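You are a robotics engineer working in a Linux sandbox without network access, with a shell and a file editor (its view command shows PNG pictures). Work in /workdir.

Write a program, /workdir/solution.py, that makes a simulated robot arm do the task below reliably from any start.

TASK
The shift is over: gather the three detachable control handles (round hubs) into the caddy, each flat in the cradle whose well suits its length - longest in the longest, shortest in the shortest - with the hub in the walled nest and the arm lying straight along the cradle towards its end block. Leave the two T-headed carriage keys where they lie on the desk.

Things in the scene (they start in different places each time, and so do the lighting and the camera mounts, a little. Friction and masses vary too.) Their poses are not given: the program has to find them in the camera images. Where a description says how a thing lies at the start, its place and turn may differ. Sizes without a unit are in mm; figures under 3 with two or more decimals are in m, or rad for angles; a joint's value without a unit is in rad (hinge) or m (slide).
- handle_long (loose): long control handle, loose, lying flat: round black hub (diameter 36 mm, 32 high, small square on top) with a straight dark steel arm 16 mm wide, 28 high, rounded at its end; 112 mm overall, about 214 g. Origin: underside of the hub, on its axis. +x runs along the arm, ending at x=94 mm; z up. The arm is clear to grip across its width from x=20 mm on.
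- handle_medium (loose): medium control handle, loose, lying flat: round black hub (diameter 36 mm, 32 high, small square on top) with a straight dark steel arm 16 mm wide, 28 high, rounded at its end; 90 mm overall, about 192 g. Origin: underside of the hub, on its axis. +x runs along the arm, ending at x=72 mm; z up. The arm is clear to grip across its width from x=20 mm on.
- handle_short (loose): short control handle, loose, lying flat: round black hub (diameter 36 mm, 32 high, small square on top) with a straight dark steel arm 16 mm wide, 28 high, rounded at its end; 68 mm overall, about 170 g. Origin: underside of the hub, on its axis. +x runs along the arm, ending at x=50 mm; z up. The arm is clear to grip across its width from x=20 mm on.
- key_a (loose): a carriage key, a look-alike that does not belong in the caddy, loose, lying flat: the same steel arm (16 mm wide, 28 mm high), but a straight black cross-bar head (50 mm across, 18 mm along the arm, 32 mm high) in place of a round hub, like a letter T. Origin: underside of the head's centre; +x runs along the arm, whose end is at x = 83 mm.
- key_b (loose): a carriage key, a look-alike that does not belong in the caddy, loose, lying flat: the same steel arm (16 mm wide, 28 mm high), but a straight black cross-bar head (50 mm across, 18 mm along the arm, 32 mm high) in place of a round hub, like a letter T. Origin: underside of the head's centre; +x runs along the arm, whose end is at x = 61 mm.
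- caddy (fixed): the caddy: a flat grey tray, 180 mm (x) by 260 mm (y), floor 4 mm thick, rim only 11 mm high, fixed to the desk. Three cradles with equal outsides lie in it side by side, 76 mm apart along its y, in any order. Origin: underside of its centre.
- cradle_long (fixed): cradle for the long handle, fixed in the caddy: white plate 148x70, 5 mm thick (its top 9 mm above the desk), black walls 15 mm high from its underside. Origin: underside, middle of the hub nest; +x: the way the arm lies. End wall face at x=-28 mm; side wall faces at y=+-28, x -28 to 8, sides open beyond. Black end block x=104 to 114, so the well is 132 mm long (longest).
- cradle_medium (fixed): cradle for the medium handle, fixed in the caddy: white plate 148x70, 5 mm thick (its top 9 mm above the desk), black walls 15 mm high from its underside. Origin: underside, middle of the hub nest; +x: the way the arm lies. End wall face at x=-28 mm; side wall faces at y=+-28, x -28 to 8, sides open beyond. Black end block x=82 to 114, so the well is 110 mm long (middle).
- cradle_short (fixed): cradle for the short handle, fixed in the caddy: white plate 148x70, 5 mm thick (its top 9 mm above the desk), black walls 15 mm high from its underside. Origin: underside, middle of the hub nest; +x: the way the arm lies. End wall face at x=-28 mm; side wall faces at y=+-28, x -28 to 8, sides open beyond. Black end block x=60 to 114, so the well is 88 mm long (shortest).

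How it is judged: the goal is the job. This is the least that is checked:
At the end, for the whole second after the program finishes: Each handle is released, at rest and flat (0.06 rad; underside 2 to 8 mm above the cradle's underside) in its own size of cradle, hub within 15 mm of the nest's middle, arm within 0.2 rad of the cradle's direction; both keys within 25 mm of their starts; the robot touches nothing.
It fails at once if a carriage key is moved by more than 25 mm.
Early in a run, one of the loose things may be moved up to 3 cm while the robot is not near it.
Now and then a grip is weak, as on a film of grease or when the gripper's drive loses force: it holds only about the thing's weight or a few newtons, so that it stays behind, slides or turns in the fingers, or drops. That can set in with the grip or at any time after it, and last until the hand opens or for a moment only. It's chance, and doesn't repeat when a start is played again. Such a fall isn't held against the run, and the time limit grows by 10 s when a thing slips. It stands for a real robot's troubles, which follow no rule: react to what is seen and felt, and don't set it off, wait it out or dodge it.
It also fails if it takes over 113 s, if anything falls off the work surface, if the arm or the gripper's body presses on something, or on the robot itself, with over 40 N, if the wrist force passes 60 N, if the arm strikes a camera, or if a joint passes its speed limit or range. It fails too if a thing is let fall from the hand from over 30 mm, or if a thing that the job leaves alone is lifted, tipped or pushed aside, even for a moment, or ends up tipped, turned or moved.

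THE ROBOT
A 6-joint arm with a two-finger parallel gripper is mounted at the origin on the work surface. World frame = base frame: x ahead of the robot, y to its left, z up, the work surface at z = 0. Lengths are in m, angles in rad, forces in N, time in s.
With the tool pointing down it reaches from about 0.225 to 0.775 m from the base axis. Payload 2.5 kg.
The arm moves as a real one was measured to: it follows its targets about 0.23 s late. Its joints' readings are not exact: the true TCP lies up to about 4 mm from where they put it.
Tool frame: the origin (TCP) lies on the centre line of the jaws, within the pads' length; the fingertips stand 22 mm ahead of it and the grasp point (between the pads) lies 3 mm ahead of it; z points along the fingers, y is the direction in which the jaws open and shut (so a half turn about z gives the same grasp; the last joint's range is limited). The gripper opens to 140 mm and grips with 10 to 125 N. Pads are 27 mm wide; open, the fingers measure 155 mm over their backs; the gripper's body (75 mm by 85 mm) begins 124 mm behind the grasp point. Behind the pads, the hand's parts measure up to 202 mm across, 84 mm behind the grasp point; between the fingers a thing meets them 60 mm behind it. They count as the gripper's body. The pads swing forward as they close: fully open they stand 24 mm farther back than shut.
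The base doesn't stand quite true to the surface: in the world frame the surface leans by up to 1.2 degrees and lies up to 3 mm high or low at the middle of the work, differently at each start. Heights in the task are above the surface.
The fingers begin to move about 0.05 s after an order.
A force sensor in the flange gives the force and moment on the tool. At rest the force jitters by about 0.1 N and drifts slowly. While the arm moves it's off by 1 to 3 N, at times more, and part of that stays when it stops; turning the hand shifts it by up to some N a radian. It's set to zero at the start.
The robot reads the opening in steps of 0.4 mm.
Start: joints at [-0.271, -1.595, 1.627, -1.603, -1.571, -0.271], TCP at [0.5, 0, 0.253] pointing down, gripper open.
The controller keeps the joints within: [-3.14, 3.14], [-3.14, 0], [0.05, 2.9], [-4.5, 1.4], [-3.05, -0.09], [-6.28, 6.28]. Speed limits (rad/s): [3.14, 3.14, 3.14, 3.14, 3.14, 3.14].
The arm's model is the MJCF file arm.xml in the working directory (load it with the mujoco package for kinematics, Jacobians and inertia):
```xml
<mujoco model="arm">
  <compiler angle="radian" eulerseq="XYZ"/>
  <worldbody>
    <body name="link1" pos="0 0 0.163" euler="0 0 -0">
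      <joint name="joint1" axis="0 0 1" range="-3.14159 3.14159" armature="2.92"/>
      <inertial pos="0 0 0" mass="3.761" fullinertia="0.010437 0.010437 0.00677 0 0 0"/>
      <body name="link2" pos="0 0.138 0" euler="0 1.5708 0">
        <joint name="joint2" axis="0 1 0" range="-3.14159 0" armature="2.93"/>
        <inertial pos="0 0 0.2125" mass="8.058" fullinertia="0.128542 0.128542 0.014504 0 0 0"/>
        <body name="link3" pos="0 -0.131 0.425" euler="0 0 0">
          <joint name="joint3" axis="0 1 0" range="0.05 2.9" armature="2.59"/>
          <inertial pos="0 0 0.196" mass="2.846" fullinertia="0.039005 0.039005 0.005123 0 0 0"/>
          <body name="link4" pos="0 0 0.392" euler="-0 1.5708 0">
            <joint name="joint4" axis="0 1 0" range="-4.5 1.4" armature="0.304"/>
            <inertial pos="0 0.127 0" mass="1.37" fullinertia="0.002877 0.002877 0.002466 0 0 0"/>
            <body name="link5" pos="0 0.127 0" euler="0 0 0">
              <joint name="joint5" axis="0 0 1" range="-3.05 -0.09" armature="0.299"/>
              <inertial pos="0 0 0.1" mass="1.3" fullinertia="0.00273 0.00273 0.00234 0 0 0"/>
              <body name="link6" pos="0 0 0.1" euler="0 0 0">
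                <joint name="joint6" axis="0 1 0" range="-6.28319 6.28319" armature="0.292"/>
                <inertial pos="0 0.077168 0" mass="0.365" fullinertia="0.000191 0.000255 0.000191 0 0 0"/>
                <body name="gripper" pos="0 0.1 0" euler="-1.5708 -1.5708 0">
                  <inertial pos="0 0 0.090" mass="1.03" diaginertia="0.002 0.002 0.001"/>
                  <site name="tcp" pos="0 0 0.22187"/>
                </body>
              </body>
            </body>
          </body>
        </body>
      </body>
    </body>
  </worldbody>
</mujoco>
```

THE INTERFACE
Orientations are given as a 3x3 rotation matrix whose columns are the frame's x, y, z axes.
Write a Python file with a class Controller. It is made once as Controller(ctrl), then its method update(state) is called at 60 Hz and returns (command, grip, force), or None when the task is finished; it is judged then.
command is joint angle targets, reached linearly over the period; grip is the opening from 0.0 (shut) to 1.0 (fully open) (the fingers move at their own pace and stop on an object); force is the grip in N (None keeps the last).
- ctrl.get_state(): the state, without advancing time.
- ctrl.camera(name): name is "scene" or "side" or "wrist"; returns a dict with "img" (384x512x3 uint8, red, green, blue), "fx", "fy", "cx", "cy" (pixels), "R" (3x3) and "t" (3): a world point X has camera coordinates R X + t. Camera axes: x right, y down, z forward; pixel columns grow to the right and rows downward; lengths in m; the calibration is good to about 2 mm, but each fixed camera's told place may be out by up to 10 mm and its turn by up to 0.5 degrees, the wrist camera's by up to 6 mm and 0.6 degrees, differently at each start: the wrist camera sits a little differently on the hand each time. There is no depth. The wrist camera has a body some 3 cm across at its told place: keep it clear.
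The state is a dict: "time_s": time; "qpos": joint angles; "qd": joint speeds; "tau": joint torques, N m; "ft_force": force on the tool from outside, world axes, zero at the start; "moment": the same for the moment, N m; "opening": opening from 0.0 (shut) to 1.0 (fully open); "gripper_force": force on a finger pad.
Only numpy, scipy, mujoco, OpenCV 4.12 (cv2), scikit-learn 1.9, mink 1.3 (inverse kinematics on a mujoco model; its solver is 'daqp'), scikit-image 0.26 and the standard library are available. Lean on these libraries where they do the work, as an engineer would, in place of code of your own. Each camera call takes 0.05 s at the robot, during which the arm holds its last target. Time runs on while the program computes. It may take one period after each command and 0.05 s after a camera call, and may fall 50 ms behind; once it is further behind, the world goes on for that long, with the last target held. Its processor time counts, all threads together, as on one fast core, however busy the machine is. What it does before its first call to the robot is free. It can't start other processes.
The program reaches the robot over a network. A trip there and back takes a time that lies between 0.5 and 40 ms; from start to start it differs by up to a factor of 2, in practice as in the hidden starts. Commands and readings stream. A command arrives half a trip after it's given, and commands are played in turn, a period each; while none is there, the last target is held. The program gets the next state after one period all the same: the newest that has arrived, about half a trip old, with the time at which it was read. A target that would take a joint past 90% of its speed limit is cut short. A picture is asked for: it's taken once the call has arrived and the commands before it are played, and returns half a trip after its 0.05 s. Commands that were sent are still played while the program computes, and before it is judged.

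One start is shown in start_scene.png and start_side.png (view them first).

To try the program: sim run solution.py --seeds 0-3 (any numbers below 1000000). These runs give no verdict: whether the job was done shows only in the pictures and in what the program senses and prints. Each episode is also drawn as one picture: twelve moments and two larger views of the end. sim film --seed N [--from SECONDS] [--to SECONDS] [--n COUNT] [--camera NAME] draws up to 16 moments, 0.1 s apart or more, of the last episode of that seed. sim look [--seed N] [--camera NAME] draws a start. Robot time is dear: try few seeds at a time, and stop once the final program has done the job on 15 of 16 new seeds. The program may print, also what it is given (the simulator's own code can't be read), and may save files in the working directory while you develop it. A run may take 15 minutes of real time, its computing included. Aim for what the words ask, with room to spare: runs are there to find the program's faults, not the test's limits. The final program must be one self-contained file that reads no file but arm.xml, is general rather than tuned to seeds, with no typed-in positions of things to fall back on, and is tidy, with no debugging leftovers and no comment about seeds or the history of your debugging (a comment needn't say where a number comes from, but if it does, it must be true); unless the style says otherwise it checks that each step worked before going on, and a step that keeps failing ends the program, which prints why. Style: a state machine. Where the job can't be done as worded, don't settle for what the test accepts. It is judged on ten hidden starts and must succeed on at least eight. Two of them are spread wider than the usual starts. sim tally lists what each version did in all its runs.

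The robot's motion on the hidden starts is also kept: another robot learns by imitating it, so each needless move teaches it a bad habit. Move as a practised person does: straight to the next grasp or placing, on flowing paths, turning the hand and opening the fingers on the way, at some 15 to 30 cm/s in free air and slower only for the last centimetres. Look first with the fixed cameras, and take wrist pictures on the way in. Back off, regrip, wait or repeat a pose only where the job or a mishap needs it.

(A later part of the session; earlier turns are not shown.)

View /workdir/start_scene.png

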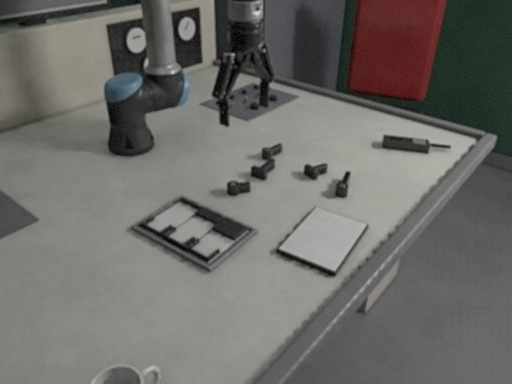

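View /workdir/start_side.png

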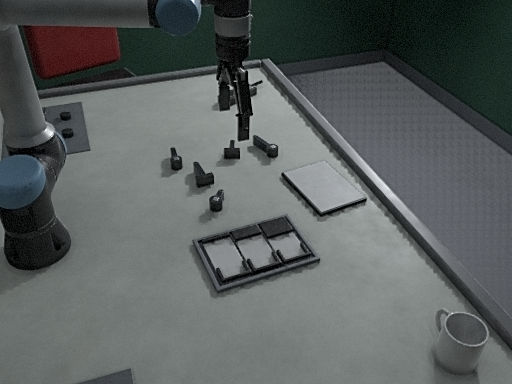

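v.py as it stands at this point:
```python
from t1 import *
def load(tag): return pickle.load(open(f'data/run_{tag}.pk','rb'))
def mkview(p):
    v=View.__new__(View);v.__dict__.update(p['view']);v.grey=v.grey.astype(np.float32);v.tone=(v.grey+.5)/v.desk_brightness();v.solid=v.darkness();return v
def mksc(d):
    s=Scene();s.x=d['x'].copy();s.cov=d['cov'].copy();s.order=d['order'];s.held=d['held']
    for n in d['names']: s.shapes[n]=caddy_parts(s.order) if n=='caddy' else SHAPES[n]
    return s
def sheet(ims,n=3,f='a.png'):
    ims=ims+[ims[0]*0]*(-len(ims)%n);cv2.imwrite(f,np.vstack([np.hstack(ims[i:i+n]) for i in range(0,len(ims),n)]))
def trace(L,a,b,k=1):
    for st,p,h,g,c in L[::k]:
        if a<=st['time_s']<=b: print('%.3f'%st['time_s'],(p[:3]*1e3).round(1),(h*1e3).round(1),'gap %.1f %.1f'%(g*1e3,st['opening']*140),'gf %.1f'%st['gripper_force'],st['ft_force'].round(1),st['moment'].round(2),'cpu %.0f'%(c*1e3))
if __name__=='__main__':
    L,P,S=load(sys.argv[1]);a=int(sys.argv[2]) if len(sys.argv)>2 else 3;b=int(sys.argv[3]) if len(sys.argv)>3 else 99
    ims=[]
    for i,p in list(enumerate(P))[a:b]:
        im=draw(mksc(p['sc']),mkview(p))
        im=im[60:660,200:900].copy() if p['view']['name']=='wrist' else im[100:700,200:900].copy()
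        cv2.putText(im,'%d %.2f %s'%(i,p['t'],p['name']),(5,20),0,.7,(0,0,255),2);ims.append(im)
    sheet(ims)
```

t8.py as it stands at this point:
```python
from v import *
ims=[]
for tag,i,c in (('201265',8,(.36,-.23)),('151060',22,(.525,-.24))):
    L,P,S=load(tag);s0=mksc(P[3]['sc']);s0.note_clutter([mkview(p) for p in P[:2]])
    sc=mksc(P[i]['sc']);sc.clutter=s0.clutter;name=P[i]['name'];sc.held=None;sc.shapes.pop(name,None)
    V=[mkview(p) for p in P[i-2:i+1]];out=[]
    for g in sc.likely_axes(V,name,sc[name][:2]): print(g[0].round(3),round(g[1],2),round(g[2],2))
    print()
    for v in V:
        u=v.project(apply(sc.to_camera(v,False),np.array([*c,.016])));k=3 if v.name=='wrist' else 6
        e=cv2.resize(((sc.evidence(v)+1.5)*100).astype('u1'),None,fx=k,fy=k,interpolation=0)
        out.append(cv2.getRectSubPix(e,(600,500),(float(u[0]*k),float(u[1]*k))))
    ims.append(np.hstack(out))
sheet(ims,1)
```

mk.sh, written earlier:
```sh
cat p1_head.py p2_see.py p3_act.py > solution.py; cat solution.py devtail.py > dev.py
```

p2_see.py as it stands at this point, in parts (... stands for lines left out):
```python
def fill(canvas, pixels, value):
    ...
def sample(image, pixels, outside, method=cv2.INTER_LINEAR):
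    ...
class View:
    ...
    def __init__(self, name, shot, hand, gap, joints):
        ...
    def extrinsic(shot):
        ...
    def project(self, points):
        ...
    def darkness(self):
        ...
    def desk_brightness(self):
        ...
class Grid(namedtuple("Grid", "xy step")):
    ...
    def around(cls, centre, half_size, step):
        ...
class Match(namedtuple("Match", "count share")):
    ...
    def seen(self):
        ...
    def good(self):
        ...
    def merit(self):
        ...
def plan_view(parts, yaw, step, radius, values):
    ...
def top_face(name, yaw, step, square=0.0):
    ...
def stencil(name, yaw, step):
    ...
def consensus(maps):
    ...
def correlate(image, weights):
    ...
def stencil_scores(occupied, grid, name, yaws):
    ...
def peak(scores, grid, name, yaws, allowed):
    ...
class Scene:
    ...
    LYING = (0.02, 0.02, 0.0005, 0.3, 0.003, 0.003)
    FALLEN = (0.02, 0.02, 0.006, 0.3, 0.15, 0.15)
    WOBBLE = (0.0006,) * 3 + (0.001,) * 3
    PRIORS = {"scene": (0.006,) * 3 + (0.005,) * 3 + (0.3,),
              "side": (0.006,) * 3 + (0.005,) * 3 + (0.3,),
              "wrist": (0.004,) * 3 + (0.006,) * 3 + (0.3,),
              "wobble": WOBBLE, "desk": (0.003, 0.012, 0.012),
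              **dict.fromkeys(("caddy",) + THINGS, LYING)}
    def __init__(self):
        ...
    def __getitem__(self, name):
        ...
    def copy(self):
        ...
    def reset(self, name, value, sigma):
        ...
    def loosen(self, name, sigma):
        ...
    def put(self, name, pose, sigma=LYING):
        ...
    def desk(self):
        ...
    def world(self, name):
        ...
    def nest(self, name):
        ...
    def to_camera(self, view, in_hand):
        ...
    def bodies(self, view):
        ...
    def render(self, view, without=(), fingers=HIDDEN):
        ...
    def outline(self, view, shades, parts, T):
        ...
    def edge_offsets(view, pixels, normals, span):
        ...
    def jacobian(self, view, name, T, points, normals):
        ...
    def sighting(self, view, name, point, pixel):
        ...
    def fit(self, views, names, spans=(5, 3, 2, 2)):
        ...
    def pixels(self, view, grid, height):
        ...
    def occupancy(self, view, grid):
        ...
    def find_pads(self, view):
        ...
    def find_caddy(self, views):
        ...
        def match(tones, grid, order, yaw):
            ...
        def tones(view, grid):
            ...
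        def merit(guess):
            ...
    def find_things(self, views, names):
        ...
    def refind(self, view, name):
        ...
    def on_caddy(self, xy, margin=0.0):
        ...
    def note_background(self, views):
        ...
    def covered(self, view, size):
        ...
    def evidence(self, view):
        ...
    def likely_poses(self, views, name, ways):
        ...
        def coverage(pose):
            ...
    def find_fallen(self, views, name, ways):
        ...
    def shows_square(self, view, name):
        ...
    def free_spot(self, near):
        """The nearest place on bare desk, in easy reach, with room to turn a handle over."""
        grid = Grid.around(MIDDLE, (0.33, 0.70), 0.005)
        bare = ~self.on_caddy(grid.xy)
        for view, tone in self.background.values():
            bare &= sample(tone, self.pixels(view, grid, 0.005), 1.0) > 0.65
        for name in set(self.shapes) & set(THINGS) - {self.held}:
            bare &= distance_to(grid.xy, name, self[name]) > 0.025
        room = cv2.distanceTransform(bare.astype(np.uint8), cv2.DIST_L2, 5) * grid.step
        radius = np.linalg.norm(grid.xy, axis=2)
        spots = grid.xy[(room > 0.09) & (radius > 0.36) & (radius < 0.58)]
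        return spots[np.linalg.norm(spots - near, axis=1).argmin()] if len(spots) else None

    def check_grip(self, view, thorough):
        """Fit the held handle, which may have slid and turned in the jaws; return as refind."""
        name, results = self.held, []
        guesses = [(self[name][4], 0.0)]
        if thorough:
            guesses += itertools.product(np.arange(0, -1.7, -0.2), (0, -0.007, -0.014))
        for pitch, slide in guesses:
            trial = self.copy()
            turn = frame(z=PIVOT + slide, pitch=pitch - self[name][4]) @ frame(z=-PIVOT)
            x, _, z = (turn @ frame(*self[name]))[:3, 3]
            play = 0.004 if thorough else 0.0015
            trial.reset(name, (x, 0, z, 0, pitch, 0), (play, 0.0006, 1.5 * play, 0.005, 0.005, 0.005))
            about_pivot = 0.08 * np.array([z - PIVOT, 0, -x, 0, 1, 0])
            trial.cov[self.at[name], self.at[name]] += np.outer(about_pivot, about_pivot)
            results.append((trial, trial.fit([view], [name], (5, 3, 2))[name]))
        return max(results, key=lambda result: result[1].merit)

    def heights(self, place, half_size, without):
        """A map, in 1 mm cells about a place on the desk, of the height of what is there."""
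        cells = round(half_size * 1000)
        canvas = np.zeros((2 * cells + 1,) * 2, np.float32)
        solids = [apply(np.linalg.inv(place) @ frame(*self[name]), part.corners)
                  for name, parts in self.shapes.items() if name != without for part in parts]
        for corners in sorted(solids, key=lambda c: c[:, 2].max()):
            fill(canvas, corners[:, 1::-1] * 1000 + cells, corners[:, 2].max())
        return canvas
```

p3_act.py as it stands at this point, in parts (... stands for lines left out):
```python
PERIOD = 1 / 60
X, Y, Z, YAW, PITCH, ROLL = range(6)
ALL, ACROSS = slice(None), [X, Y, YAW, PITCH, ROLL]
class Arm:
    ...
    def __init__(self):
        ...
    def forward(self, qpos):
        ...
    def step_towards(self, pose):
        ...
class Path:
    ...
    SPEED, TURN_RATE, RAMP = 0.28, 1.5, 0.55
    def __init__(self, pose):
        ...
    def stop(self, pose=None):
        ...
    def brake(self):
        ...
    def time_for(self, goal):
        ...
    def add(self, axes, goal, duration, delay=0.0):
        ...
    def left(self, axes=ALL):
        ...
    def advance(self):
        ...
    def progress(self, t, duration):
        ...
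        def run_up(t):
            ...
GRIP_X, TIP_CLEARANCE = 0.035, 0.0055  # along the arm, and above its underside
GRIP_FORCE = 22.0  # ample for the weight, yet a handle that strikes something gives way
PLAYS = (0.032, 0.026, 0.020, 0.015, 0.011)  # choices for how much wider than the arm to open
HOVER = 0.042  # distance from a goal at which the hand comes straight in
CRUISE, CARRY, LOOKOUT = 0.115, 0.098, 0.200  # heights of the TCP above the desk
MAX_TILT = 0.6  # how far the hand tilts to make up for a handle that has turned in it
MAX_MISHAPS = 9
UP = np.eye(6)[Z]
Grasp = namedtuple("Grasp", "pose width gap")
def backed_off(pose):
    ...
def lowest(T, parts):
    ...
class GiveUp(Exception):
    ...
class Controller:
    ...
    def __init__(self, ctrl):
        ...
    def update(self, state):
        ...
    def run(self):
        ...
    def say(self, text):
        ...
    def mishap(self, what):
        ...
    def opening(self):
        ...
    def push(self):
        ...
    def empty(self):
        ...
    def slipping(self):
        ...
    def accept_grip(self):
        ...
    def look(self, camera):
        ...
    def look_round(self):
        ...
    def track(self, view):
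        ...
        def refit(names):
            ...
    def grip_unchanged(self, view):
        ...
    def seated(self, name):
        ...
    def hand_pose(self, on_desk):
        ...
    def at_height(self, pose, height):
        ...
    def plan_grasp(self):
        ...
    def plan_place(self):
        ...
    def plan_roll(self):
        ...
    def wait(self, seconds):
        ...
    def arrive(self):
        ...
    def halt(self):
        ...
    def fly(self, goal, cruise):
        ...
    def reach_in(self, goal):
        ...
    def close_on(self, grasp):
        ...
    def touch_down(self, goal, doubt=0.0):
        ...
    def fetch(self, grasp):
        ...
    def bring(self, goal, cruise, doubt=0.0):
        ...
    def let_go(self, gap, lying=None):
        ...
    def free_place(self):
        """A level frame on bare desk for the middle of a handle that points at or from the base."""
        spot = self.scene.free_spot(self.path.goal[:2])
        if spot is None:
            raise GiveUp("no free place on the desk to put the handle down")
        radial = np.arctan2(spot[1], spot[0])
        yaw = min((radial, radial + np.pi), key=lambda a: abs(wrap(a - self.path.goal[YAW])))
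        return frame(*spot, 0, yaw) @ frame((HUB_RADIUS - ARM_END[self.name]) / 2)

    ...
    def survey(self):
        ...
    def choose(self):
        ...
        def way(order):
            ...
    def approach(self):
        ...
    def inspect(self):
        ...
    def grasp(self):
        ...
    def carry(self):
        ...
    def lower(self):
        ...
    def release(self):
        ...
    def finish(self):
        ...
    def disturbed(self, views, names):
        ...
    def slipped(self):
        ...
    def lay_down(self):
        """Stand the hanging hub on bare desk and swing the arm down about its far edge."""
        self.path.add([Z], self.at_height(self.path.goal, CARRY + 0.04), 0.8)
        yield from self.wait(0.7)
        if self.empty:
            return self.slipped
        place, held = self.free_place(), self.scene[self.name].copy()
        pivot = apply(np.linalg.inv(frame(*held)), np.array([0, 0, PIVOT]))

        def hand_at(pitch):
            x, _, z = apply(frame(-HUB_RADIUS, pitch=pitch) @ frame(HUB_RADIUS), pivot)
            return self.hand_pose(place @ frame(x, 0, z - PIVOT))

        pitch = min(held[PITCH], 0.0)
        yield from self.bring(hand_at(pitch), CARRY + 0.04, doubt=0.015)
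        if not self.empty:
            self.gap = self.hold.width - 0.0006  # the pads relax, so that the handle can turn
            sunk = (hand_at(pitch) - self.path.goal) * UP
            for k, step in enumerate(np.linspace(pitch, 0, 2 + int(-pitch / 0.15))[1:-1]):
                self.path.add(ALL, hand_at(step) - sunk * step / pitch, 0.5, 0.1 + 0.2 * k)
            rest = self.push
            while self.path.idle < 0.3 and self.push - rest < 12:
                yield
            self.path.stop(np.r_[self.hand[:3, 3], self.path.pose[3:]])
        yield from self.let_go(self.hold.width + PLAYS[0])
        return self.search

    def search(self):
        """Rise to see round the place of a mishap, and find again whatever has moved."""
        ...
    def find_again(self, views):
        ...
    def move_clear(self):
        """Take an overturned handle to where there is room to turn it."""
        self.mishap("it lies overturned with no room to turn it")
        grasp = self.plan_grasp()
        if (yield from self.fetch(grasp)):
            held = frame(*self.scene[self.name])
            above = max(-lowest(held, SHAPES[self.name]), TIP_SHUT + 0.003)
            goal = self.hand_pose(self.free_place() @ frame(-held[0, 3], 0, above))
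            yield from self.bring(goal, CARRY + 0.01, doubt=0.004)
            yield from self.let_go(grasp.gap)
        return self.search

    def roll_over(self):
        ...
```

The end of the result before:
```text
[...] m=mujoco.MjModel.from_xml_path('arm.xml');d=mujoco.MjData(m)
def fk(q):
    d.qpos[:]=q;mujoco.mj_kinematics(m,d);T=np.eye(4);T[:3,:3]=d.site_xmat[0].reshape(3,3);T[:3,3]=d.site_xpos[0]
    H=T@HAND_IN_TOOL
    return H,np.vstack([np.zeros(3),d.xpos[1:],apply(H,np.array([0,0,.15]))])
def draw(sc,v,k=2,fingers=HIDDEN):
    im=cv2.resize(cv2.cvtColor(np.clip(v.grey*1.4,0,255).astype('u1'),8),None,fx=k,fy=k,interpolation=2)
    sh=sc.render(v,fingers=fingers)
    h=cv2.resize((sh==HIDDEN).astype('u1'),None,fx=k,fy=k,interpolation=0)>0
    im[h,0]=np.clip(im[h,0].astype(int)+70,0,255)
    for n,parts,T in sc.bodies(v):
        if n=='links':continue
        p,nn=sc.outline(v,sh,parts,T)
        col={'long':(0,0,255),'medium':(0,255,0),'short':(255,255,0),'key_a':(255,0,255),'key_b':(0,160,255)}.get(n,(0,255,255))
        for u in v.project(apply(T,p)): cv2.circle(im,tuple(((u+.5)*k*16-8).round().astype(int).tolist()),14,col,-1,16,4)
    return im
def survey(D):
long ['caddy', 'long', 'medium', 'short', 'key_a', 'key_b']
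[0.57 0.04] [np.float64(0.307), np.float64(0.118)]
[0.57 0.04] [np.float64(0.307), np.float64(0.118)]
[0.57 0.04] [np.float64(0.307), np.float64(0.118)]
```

```bash
cd /workdir; python - <<'E'
from v import *
L,P,S=load('024667')
sc=mksc(P[12]['sc']); v=mkview(P[0])
T=np.linalg.inv(sc.to_camera(v,False))
def g(u,w,z):
    r=T[:3,:3]@np.r_[(np.array([u,w])*512/600-v.centre)/v.focal,1]; return T[:3,3]+r*(z-T[2,3])/r[2]
print('hub',g(261,230,.032),'end',g(298,222,.028),'key',g(249,220,.032), g(244,218,.032))
E
python - <<'E'
import cv2,numpy as np
im=cv2.imread('/workdir/pics/part_3_205.png')
t=[cv2.resize(im[y+150:y+260,x+210:x+330],None,fx=5,fy=5,interpolation=2) for y in (0,450) for x in (0,600)]
cv2.imwrite('/workdir/a.png',np.vstack([np.hstack(t[:2]),np.hstack(t[2:])]))
E
```

View /workdir/a.png

```text
hub [0.4796 0.0197 0.032 ] end [0.5716 0.0278 0.028 ] key [0.464  0.0656 0.032 ] [0.455 0.077 0.032]
```

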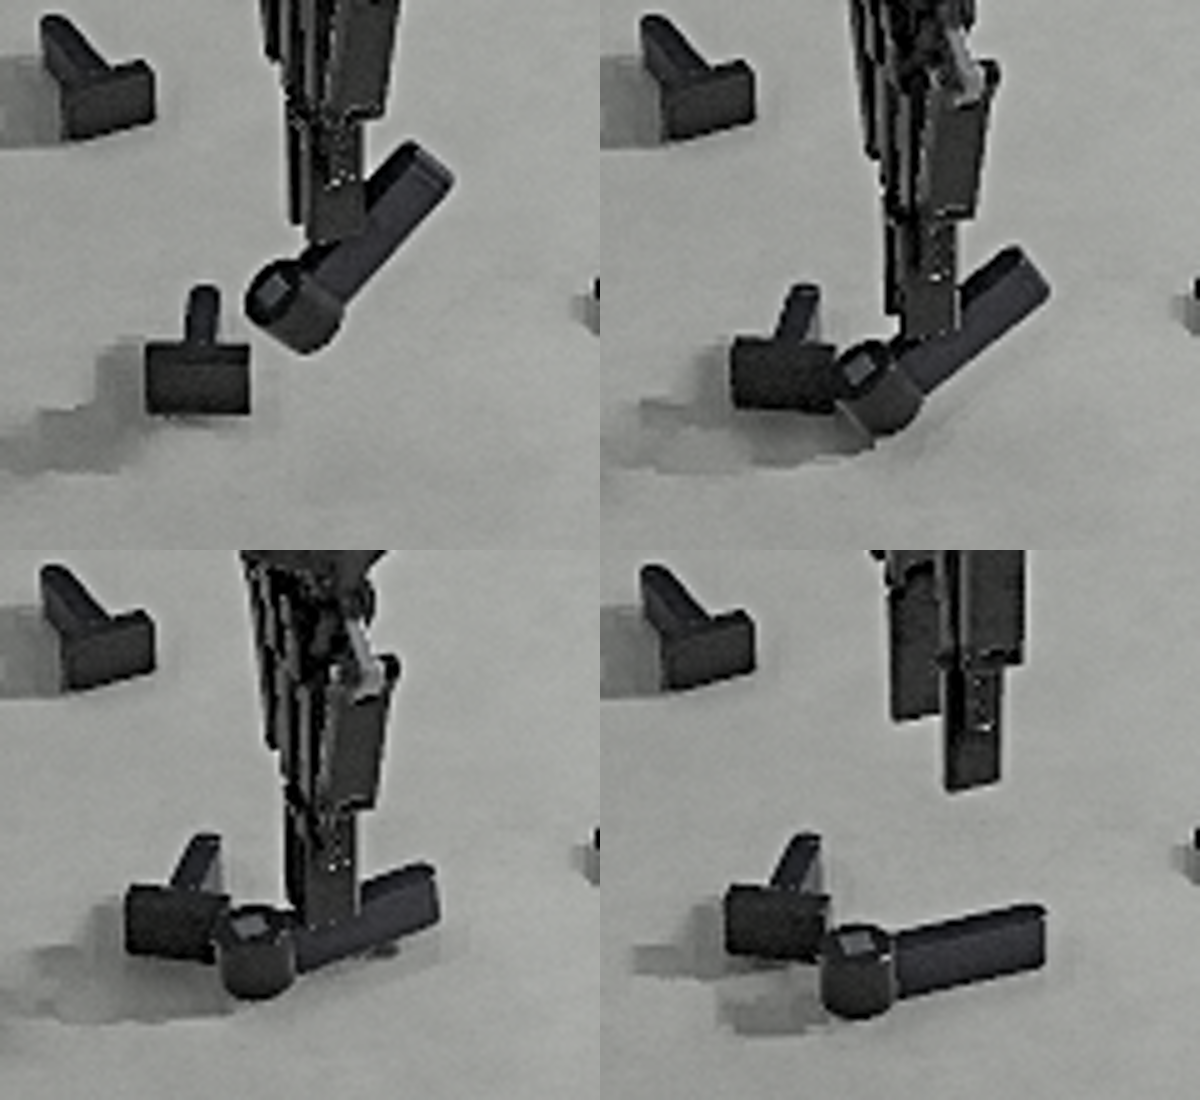

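```bash
cd /workdir; cat > t8.py <<'E'
from v import *
L,P,S=load('024667')
p=P[11]; sc=mksc(p['sc']); print(sc.held, sc[sc.held])
im=cv2.imread('pics/part_1_205.png')[:225,:300]
v=mkview(p); v.grey=cv2.resize(im.astype(np.float32).mean(2),(512,384),interpolation=cv2.INTER_CUBIC); v.tone=(v.grey+.5)/v.desk_brightness(); v.solid=v.darkness()
for n in list(sc.shapes):
    if n!=sc.held: del sc.shapes[n]
t=time.process_time(); tr,m_=sc.check_grip(v,True); print(m_,tr[sc.held],time.process_time()-t)
ims=[draw(sc,v)[200:650,350:800],draw(tr,v)[200:650,350:800]]
for pitch,sl in ((-.8,-.007),(-.8,-.014),(-.8,-.021),(-1.,-.014)):
    t=sc.copy(); turn=frame(z=PIVOT+sl,pitch=pitch)@frame(z=-PIVOT); t[sc.held][:]=pose_of(turn@frame(*sc[sc.held])); print(t[sc.held]); ims.append(draw(t,v)[200:650,350:800])
sheet(ims)
E
python t8.py
```

View /workdir/a.png

```text
Traceback (most recent call last):
  File "/workdir/t8.py", line 3, in <module>
    p=P[11]; sc=mksc(p['sc']); print(sc.held, sc[sc.held])
                                              ~~^^^^^^^^^
  File "<string>", line 339, in __getitem__
KeyError: None
```

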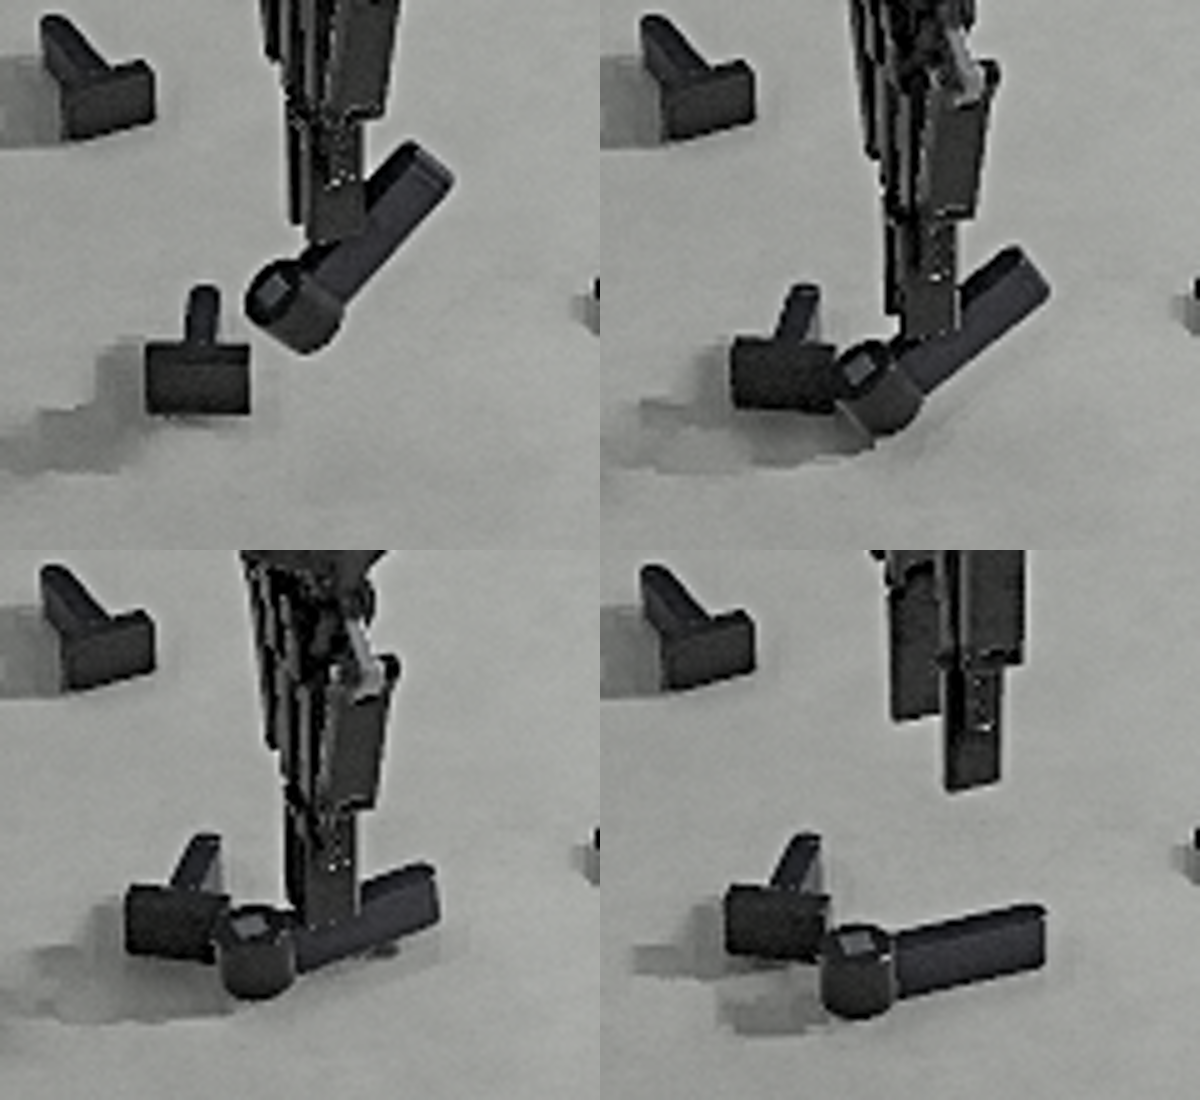

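```bash
cd /workdir; sed -i 's/P\[11\]/P[12]/' t8.py; python t8.py
```

View /workdir/a.png

```text
long [-0.035   0.     -0.0281  0.     -0.0001  0.    ]
Match(count=29, share=0.5517241379310345) [ 0.0175  0.0004 -0.0469 -0.0006 -1.6323 -0.0006] 0.11617531999999997
[-0.0129  0.     -0.0553  0.     -0.8001  0.    ]
[-0.0129  0.     -0.0623  0.     -0.8001  0.    ]
[-0.0129  0.     -0.0693  0.     -0.8001  0.    ]
[-0.0054  0.     -0.0641  0.     -1.0001  0.    ]
```

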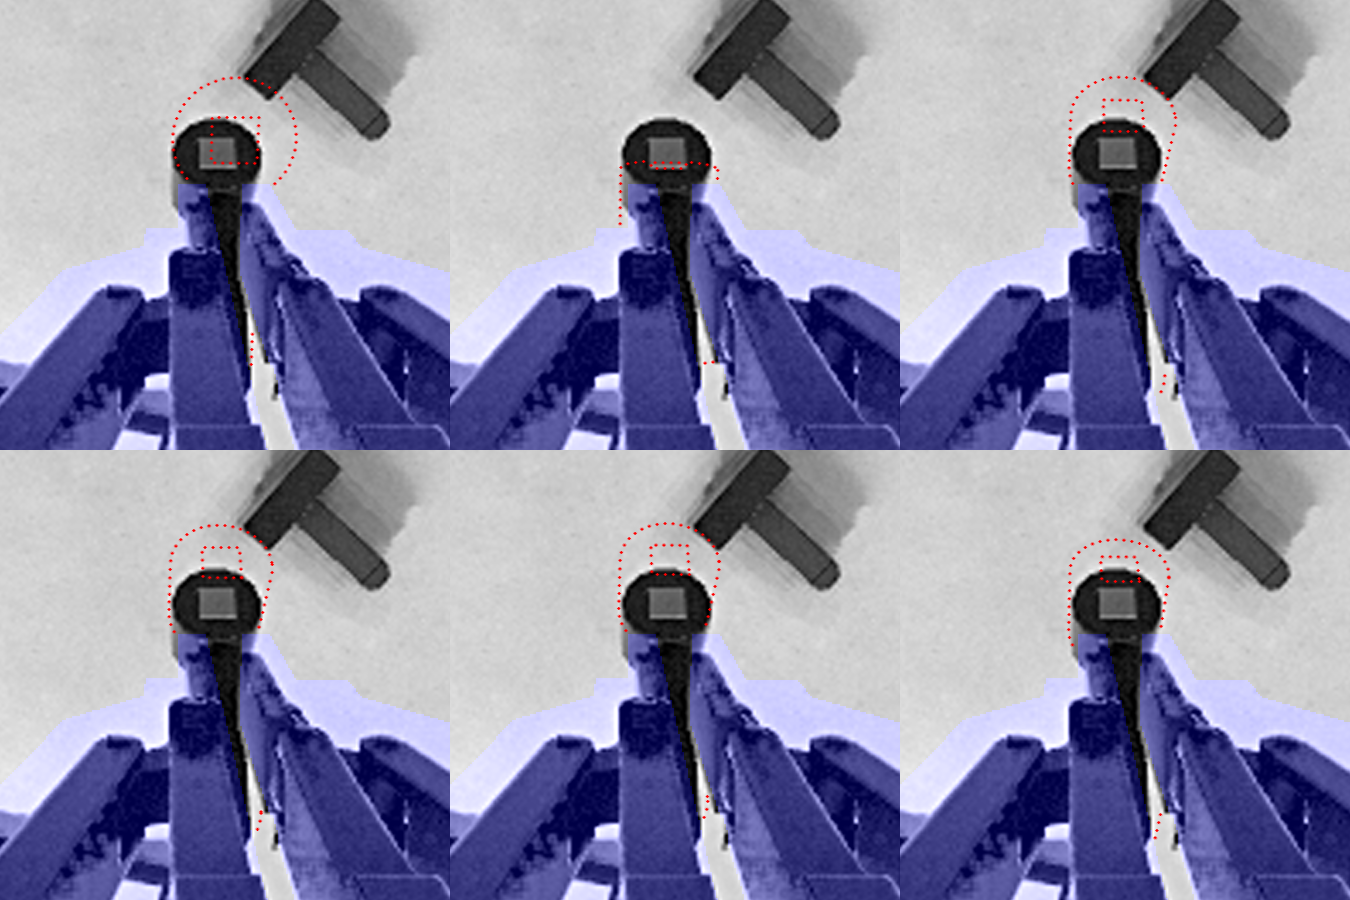

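```bash
cd /workdir; python - <<'E'
s=open('p2_see.py').read()
a=s.index("        name, results = self.held, []\n        guesses = [(self[name][4], 0.0)]")
b=s.index("    def heights(")
s=s[:a]+'''        name = self.held

        def attempt(pitch, shift, slide, spans):
            trial = self.copy()
            turn = frame(shift, 0, PIVOT + slide, pitch=pitch - self[name][4]) @ frame(z=-PIVOT)
            x, _, z = (turn @ frame(*self[name]))[:3, 3]
            play = 0.004 if thorough else 0.0015
            trial.reset(name, (x, 0, z, 0, pitch, 0), (play, 0.0006, 1.5 * play, 0.005, 0.005, 0.005))
            about_pivot = 0.08 * np.array([z - PIVOT, 0, -x, 0, 1, 0])
            trial.cov[self.at[name], self.at[name]] += np.outer(about_pivot, about_pivot)
            return trial, trial.fit([view], [name], spans)[name]

        guesses = [(self[name][4], 0.0, 0.0)]
        if thorough:
            slips = itertools.product(np.arange(0, -1.7, -0.2), (-0.005, 0.001, 0.007, 0.013, 0.019),
                                      (0, -0.008, -0.016))
            guesses += sorted(slips, key=lambda slip: -attempt(*slip, (5, 3))[1].merit)[:8]
        return max((attempt(*guess, (5, 3, 2)) for guess in guesses), key=lambda result: result[1].merit)

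'''+s[b:]
open('p2_see.py','w').write(s)
E
cat > t9.py <<'E'
from v import *
import glob
ims=[]
def show(sc,v,lab):
    t=time.process_time(); tr,m_=sc.check_grip(v,True); print(lab,sc.held,m_,tr[sc.held],'%.2f'%(time.process_time()-t))
    im=draw(tr,v)[200:650,350:800].copy(); cv2.putText(im,lab,(5,20),0,.7,(0,0,255),2); ims.append(im)
L,P,S=load('024667'); p=P[12]; sc=mksc(p['sc'])
for n in list(sc.shapes):
    if n!=sc.held: del sc.shapes[n]
F=cv2.imread('pics/part_1_205.png')
for k in (0,1,3,4):
    im=F[225*(k//4):225*(k//4)+225,300*(k%4):300*(k%4)+300]
    v=mkview(p); v.grey=cv2.resize(im.astype(np.float32).mean(2),(512,384),interpolation=cv2.INTER_CUBIC); v.tone=(v.grey+.5)/v.desk_brightness(); v.solid=v.darkness()
    show(sc,v,str(k))
for f in sorted(glob.glob('data/run_*.pk')):
    L,P,S=load(f[9:15])
    for i,p in enumerate(P):
        if p['sc']['held'] and p['view']['name']=='wrist' and p['view']['gap']>.008:
            sc=mksc(p['sc']); v=mkview(p)
            tr,m_=sc.check_grip(v,False)
            if m_.share<.7 or abs(tr[sc.held][4]-sc[sc.held][4])>.15: show(sc,v,f'{f[9:15]} {i}')
sheet(ims,4)
E
OMP_NUM_THREADS=1 python t9.py
```

View /workdir/a.png

```text
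0 long Match(count=53, share=0.7169811320754716) [ 0.0049  0.     -0.0716 -0.001  -0.8474  0.0002] 0.37
1 long Match(count=51, share=0.6470588235294118) [ 0.0065  0.     -0.069   0.0001 -0.9249  0.0002] 0.37
3 long Match(count=53, share=0.6415094339622641) [-0.0003 -0.0001 -0.0678  0.0002 -0.7595  0.0007] 0.37
4 long Match(count=53, share=0.9811320754716981) [-0.0077 -0.0001 -0.0711 -0.0012 -0.5831  0.0001] 0.38
060189 5 long Match(count=50, share=0.96) [-0.0249  0.0001 -0.0544 -0.0004 -0.3411 -0.0004] 0.57
060189 6 long Match(count=58, share=0.9482758620689655) [-0.0269  0.0001 -0.0543  0.0001 -0.2737 -0.0001] 0.55
151060 6 short Match(count=52, share=1.0) [-0.0083  0.0004 -0.0593 -0.0002 -0.8098 -0.0004] 0.58
151060 19 medium Match(count=24, share=0.375) [ 0.0283  0.0001 -0.0653 -0.0002 -1.3877 -0.0002] 0.60
201265 5 short Match(count=16, share=0.3125) [ 0.0296 -0.     -0.0548  0.0001 -1.5788  0.0001] 0.57
321184 8 short Match(count=62, share=0.9838709677419355) [-0.0345 -0.0001 -0.0423  0.0001 -0.0056  0.0002] 0.58
321184 17 short Match(count=63, share=0.9841269841269841) [-0.0327  0.0001 -0.0433  0.0001 -0.1252 -0.0001] 0.55
```

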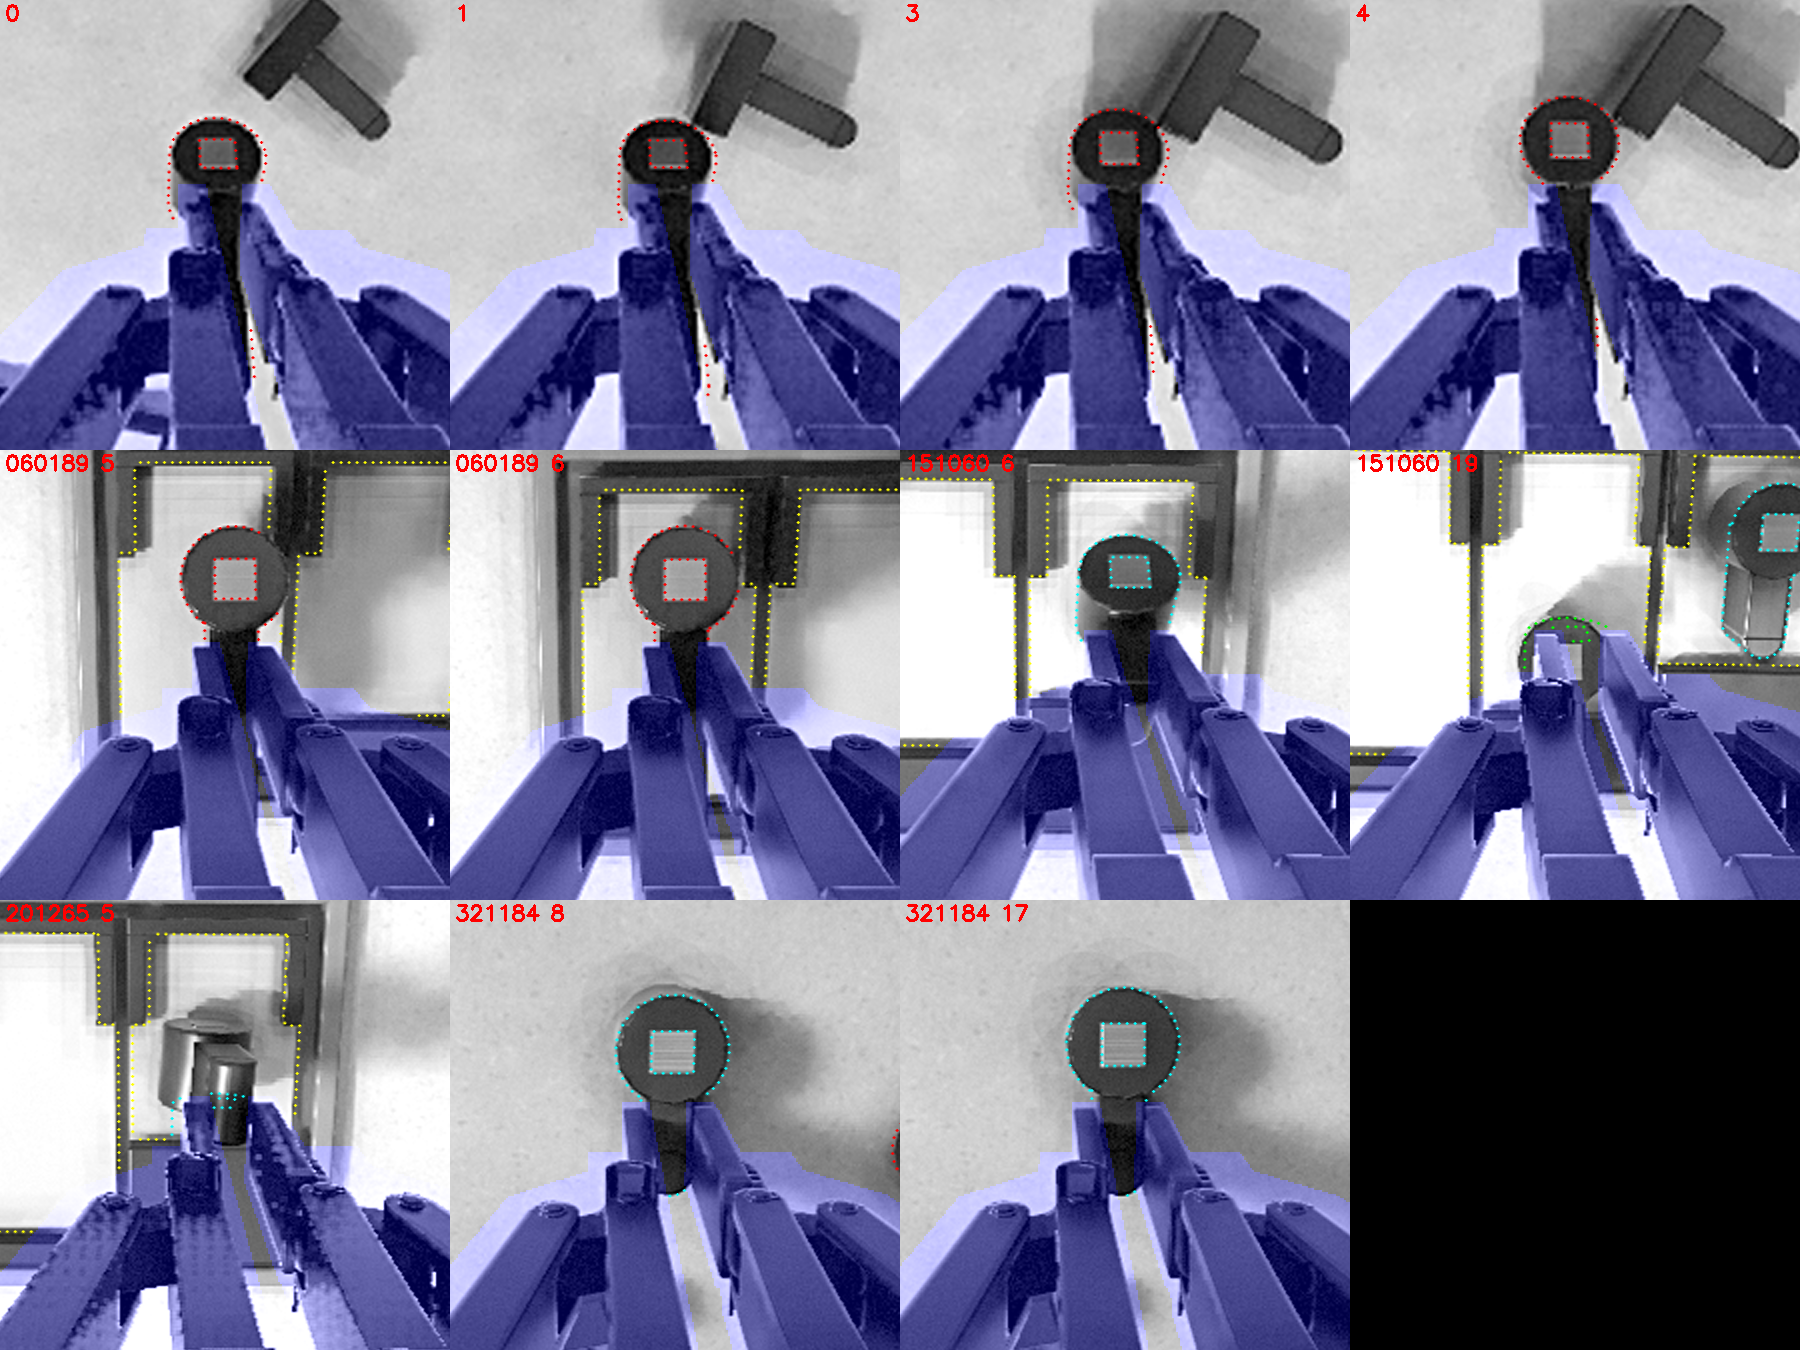

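```bash
cd /workdir; python - <<'E'
def rep(f,pairs):
    s=open(f).read()
    for a,b in pairs:
        assert s.count(a)==1,(a,s.count(a))
        s=s.replace(a,b)
    open(f,'w').write(s)
rep('p2_see.py',[
("""            slips = itertools.product(np.arange(0, -1.7, -0.2), (-0.005, 0.001, 0.007, 0.013, 0.019),
                                      (0, -0.008, -0.016))
""","""            slips = itertools.product(np.arange(0, -1.7, -0.2), (-0.004, 0.003, 0.010, 0.017),
                                      (0, -0.008, -0.016, -0.024))
"""),
("""        spots = grid.xy[(room > 0.09) & (radius > 0.36) & (radius < 0.58)]
""","""        room[(radius < 0.36) | (radius > 0.58)] = 0
        spots = grid.xy[room >= np.clip(room.max(), 0.10, 0.12)]
"""),
])
rep('p3_act.py',[
('''"""A level frame on bare desk for the middle of a handle that points at or from the base."""''','''"""A level frame in the middle of a bare patch of desk, pointing at or from the base."""'''),
("""        return frame(*spot, 0, yaw) @ frame((HUB_RADIUS - ARM_END[self.name]) / 2)
""","""        return frame(*spot, 0, yaw)
"""),
("""        def hand_at(pitch):
            x, _, z = apply(frame(-HUB_RADIUS, pitch=pitch) @ frame(HUB_RADIUS), pivot)
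            return self.hand_pose(place @ frame(x, 0, z - PIVOT))

        pitch = min(held[PITCH], 0.0)
""","""        pitch = min(held[PITCH], 0.0)

        def swung(angle):
            return apply(frame(pitch=angle) @ frame(HUB_RADIUS), pivot)

        def hand_at(angle):
            # Centred on the place, the swing stays inside it however the handle really hangs.
            x, _, z = swung(angle)
            return self.hand_pose(place @ frame(x - (swung(pitch)[X] + swung(0)[X]) / 2, 0, z - PIVOT))

"""),
("""            goal = self.hand_pose(self.free_place() @ frame(-held[0, 3], 0, above))
""","""            middle = held[0, 3] + (ARM_END[self.name] - HUB_RADIUS) / 2
            goal = self.hand_pose(self.free_place() @ frame(-middle, 0, above))
"""),
])
s=open('p3_act.py').read().replace("np.array([0, 0, PIVOT]))\n\n        pitch = min","np.array([0, 0, PIVOT]))\n        pitch = min");open('p3_act.py','w').write(s)
E
OMP_NUM_THREADS=1 python t9.py; sed -n '/def lay_down/,/def search/p' p3_act.py
OMP_NUM_THREADS=1 python - <<'E'
from v import *
import glob
for f in sorted(glob.glob('data/run_*.pk'))[:30]:
    L,P,S=load(f[9:15])
    if len(P)<5: continue
    sc=mksc(P[3]['sc']); sc.note_background([mkview(P[0]),mkview(P[1])]); o=[]
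    for n in HANDLES:
        sc.held=n; near=(sc[n][:2]+sc.nest(n)[:2,3])/2; s=sc.free_spot(near); o.append(None if s is None else (s.round(2).tolist(),round(np.linalg.norm(s-near),2).item()))
    print(o)
E
```

```text
0 long Match(count=49, share=0.8367346938775511) [ 0.0059  0.0004 -0.0796 -0.0013 -0.82   -0.0005] 0.38
1 long Match(count=49, share=0.8979591836734694) [ 0.006   0.0004 -0.08   -0.0012 -0.8208 -0.0005] 0.42
3 long Match(count=50, share=0.78) [ 0.0008  0.0001 -0.0764 -0.0011 -0.7275 -0.0002] 0.41
4 long Match(count=55, share=0.9818181818181818) [-0.0076  0.     -0.0735 -0.0017 -0.5835 -0.0003] 0.40
060189 5 long Match(count=50, share=0.96) [-0.0294  0.0002 -0.0562  0.0001 -0.1886 -0.0003] 0.61
060189 6 long Match(count=58, share=0.9482758620689655) [-0.0249  0.0001 -0.0545 -0.0003 -0.3385 -0.0003] 0.59
151060 6 short Match(count=52, share=1.0) [-0.0084  0.0004 -0.0593 -0.0002 -0.8119 -0.0004] 0.61
151060 19 medium Match(count=11, share=0.18181818181818182) [ 0.0357 -0.     -0.0617  0.0001 -1.6161  0.0001] 0.61
201265 5 short Match(count=18, share=0.3888888888888889) [ 0.033   0.0001 -0.0692 -0.0002 -1.5968 -0.0002] 0.58
321184 8 short Match(count=60, share=0.9833333333333333) [-0.0324  0.0002 -0.0455 -0.0003 -0.058  -0.0002] 0.56
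321184 17 short Match(count=64, share=0.984375) [-0.0326  0.0001 -0.0434  0.0002 -0.1265 -0.0001] 0.57
    def lay_down(self):
        """Stand the hanging hub on bare desk and swing the arm down about its far edge."""
        self.path.add([Z], self.at_height(self.path.goal, CARRY + 0.04), 0.8)
        yield from self.wait(0.7)
        if self.empty:
            return self.slipped
        place, held = self.free_place(), self.scene[self.name].copy()
        pivot = apply(np.linalg.inv(frame(*held)), np.array([0, 0, PIVOT]))
        pitch = min(held[PITCH], 0.0)

        def swung(angle):
            return apply(frame(pitch=angle) @ frame(HUB_RADIUS), pivot)

        def hand_at(angle):
            # Centred on the place, the swing stays inside it however the handle really hangs.
            x, _, z = swung(angle)
            return self.hand_pose(place @ frame(x - (swung(pitch)[X] + swung(0)[X]) / 2, 0, z - PIVOT))

        yield from self.bring(hand_at(pitch), CARRY + 0.04, doubt=0.015)
        if not self.empty:
            self.gap = self.hold.width - 0.0006  # the pads relax, so that the handle can turn
            sunk = (hand_at(pitch) - self.path.goal) * UP
            for k, step in enumerate(np.linspace(pitch, 0, 2 + int(-pitch / 0.15))[1:-1]):
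                self.path.add(ALL, hand_at(step) - sunk * step / pitch, 0.5, 0.1 + 0.2 * k)
            rest = self.push
            while self.path.idle < 0.3 and self.push - rest < 12:
                yield
            self.path.stop(np.r_[self.hand[:3, 3], self.path.pose[3:]])
        yield from self.let_go(self.hold.width + PLAYS[0])
        return self.search

    def search(self):
[([0.54, -0.05], 0.0), ([0.56, -0.06], 0.02), ([0.56, -0.04], 0.05)]
[([0.43, -0.38], 0.28), ([0.34, 0.12], 0.19), ([0.4, 0.04], 0.15)]
[([0.38, -0.06], 0.2), ([0.38, -0.06], 0.24), ([0.56, -0.0], 0.14)]
[([0.54, -0.06], 0.09), ([0.27, -0.24], 0.34), ([0.3, 0.21], 0.3)]
[([0.34, 0.14], 0.22), ([0.24, -0.26], 0.41), ([0.38, -0.02], 0.15)]
[([0.5, 0.28], 0.3), ([0.42, 0.34], 0.37), ([0.38, -0.44], 0.38)]
[([0.52, -0.06], 0.06), ([0.47, -0.07], 0.05), ([0.54, -0.06], 0.02)]
[([0.4, -0.02], 0.08), ([0.37, -0.02], 0.16), ([0.5, -0.03], 0.12)]
[([0.4, 0.09], 0.1), ([0.5, 0.07], 0.11), ([0.4, 0.08], 0.16)]
[([0.46, -0.06], 0.01), ([0.47, -0.06], 0.1), ([0.46, -0.06], 0.07)]
[([0.34, 0.14], 0.22), ([0.24, -0.26], 0.41), ([0.38, -0.02], 0.15)]
[([0.25, -0.26], 0.32), ([0.36, 0.0], 0.2), ([0.36, 0.33], 0.31)]
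[([0.48, -0.12], 0.0), ([0.54, -0.12], 0.01), ([0.57, -0.1], 0.02)]
[([0.48, -0.33], 0.34), ([0.34, 0.1], 0.11), ([0.42, -0.32], 0.28)]
[([0.26, -0.24], 0.36), ([0.26, -0.24], 0.32), ([0.33, 0.29], 0.36)]
[([0.44, 0.16], 0.12), ([0.32, 0.16], 0.3), ([0.5, -0.29], 0.28)]
[([0.41, 0.29], 0.23), ([0.4, -0.42], 0.31), ([0.36, 0.28], 0.36)]
[([0.38, -0.06], 0.17), ([0.38, -0.06], 0.11), ([0.38, -0.06], 0.05)]
[([0.24, -0.27], 0.33), ([0.4, 0.28], 0.32), ([0.24, -0.27], 0.29)]
[([0.44, 0.16], 0.12), ([0.32, 0.16], 0.3), ([0.5, -0.29], 0.28)]
[([0.54, -0.06], 0.09), ([0.27, -0.24], 0.34), ([0.3, 0.21], 0.3)]
[([0.36, -0.07], 0.16), ([0.5, -0.06], 0.08), ([0.36, -0.07], 0.27)]
```

```bash
cd /workdir; python - <<'E'
s=open('p2_see.py').read()
a=s.index("        room[(radius < 0.36)");b=s.index("        return spots[np.linalg")
s=s[:a]+'''        fits = (room > 0.09) & (radius > 0.36) & (radius < 0.58)
        for reach in (-0.06, 0.06):  # the handle will point at or from the base: more room that way
            ends = grid.xy * (1 + reach / radius[..., None])
            fits &= sample(room, (ends - grid.xy[0, 0]) / grid.step, 0.0) > 0.06
        spots = grid.xy[fits]
'''+s[b:]
open('p2_see.py','w').write(s)
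E
sed -n '/def free_spot/,/def check_grip/p' p2_see.py
OMP_NUM_THREADS=1 python - <<'E'
from v import *
import glob
D=[]
for f in sorted(glob.glob('data/run_*.pk'))[:30]:
    L,P,S=load(f[9:15])
    if len(P)<5: continue
    sc=mksc(P[3]['sc']); sc.note_background([mkview(P[0]),mkview(P[1])]); o=[]
    for n in HANDLES:
        sc.held=n; near=(sc[n][:2]+sc.nest(n)[:2,3])/2; s=sc.free_spot(near); D.append(np.linalg.norm(s-near))
print(np.sort(D).round(2))
E
FRAC="(.25,.6)" DUR="r.uniform(.13,.2)" sh mk.sh
cat >> drop.py <<'E'

_Rig = Controller
class Controller(_Rig):
    def lay_down(s):
        print('  lay_down', s.state['time_s'], s.scene[s.name].round(3), s.free_place()[:2, 3])
        return (yield from super().lay_down())
    def search(s):
        r = yield from super().search(); print('  found', s.state['time_s'], s.scene[s.name].round(3)); return r
E
sim run drop.py --seeds 40-41; sim tally | tail -2
```

```text
    def free_spot(self, near):
        """The nearest place on bare desk, in easy reach, with room to turn a handle over."""
        grid = Grid.around(MIDDLE, (0.33, 0.70), 0.005)
        bare = ~self.on_caddy(grid.xy)
        for view, tone in self.background.values():
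            bare &= sample(tone, self.pixels(view, grid, 0.005), 1.0) > 0.65
        for name in set(self.shapes) & set(THINGS) - {self.held}:
            bare &= distance_to(grid.xy, name, self[name]) > 0.025
        room = cv2.distanceTransform(bare.astype(np.uint8), cv2.DIST_L2, 5) * grid.step
        radius = np.linalg.norm(grid.xy, axis=2)
        fits = (room > 0.09) & (radius > 0.36) & (radius < 0.58)
        for reach in (-0.06, 0.06):  # the handle will point at or from the base: more room that way
            ends = grid.xy * (1 + reach / radius[..., None])
            fits &= sample(room, (ends - grid.xy[0, 0]) / grid.step, 0.0) > 0.06
        spots = grid.xy[fits]
        return spots[np.linalg.norm(spots - near, axis=1).argmin()] if len(spots) else None

    def check_grip(self, view, thorough):
[0.   0.   0.   0.   0.   0.   0.   0.   0.   0.02 0.02 0.03 0.03 0.03 0.03 0.04 0.04 0.05 0.05 0.05 0.05 0.06 0.06 0.06 0.08 0.08 0.08 0.08 0.08 0.08 0.09 0.09 0.09 0.09 0.09 0.09 0.09 0.09 0.09
 0.11 0.11 0.11 0.11 0.13 0.13 0.13 0.13 0.14 0.14 0.16 0.16 0.17 0.19 0.2  0.21 0.23 0.25 0.25 0.25 0.25 0.25 0.26 0.26 0.28 0.3  0.31]
seed 40: ran (56.25 s, 7.2 s of it while the program computed)
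  peaks (forces smoothed over 0.04 s; joint_speed as a share of its limit): {'wrist_N': 15.59, 'joint_speed': 0.54}
  printed:
      INJECT 5.72 0.16
      5.83 s  medium handle: it slipped in the fingers
      found 7.5417 [0.404 0.102 0.    1.798 0.    0.   ]
      INJECT 20.47 0.16
     20.57 s  long handle: it slipped in the fingers
      found 22.2833 [ 0.588 -0.124  0.02   1.399  0.216  0.053]
      INJECT 27.56 0.19
     27.66 s  short handle: it slipped in the fingers
      found 29.3417 [ 0.578  0.158  0.     1.415 -0.     0.   ]
     32.87 s  short handle: it slipped in the fingers
     43.42 s  long handle: it slipped in the fingers
     45.12 s  long handle: it slipped in the fingers
     46.16 s  long handle: long not seen where expected
      found 47.3917 [ 0.601 -0.121  0.018  0.974  0.201 -0.092]
     54.56 s  all three handles are in their cradles
    log 123544
seed 41: ran (59.62 s, 6.59 s of it while the program computed)
  peaks (forces smoothed over 0.04 s; joint_speed as a share of its limit): {'wrist_N': 23.09, 'joint_speed': 0.61}
  printed:
      INJECT 5.83 0.16
      5.92 s  long handle: it slipped in the fingers
      found 7.6417 [ 0.533 -0.006  0.018  1.839  0.117 -1.571]
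      INJECT 13.68 0.19
     13.78 s  short handle: it slipped in the fingers
      found 15.4667 [ 0.459  0.046  0.     1.505 -0.     0.   ]
     16.46 s  long handle: it lies overturned with no room to turn it
      found 22.925 [ 0.41  -0.019  0.018  3.065  0.117 -1.571]
     24.05 s  long handle: it lies overturned
      found 31.7167 [ 0.409 -0.033 -0.    -3.104 -0.    -0.   ]
      INJECT 42.2 0.15
     42.30 s  medium handle: it slipped in the fingers
      found 44.0 [ 0.517 -0.114  0.017  1.498  0.239  0.025]
     57.95 s  all three handles are in their cradles
    log 261357
seed 40 drawn, picture: /workdir/pics/film_91_40.png
seed 41 drawn, picture: /workdir/pics/film_91_41.png
2 run
version 14, drop.py: 2 runs, on seeds 40-41; peak wrist force 23 N, highest fall 47 mm, largest shift of a thing to be left alone 0 mm
The program as it stands hasn't run.
```

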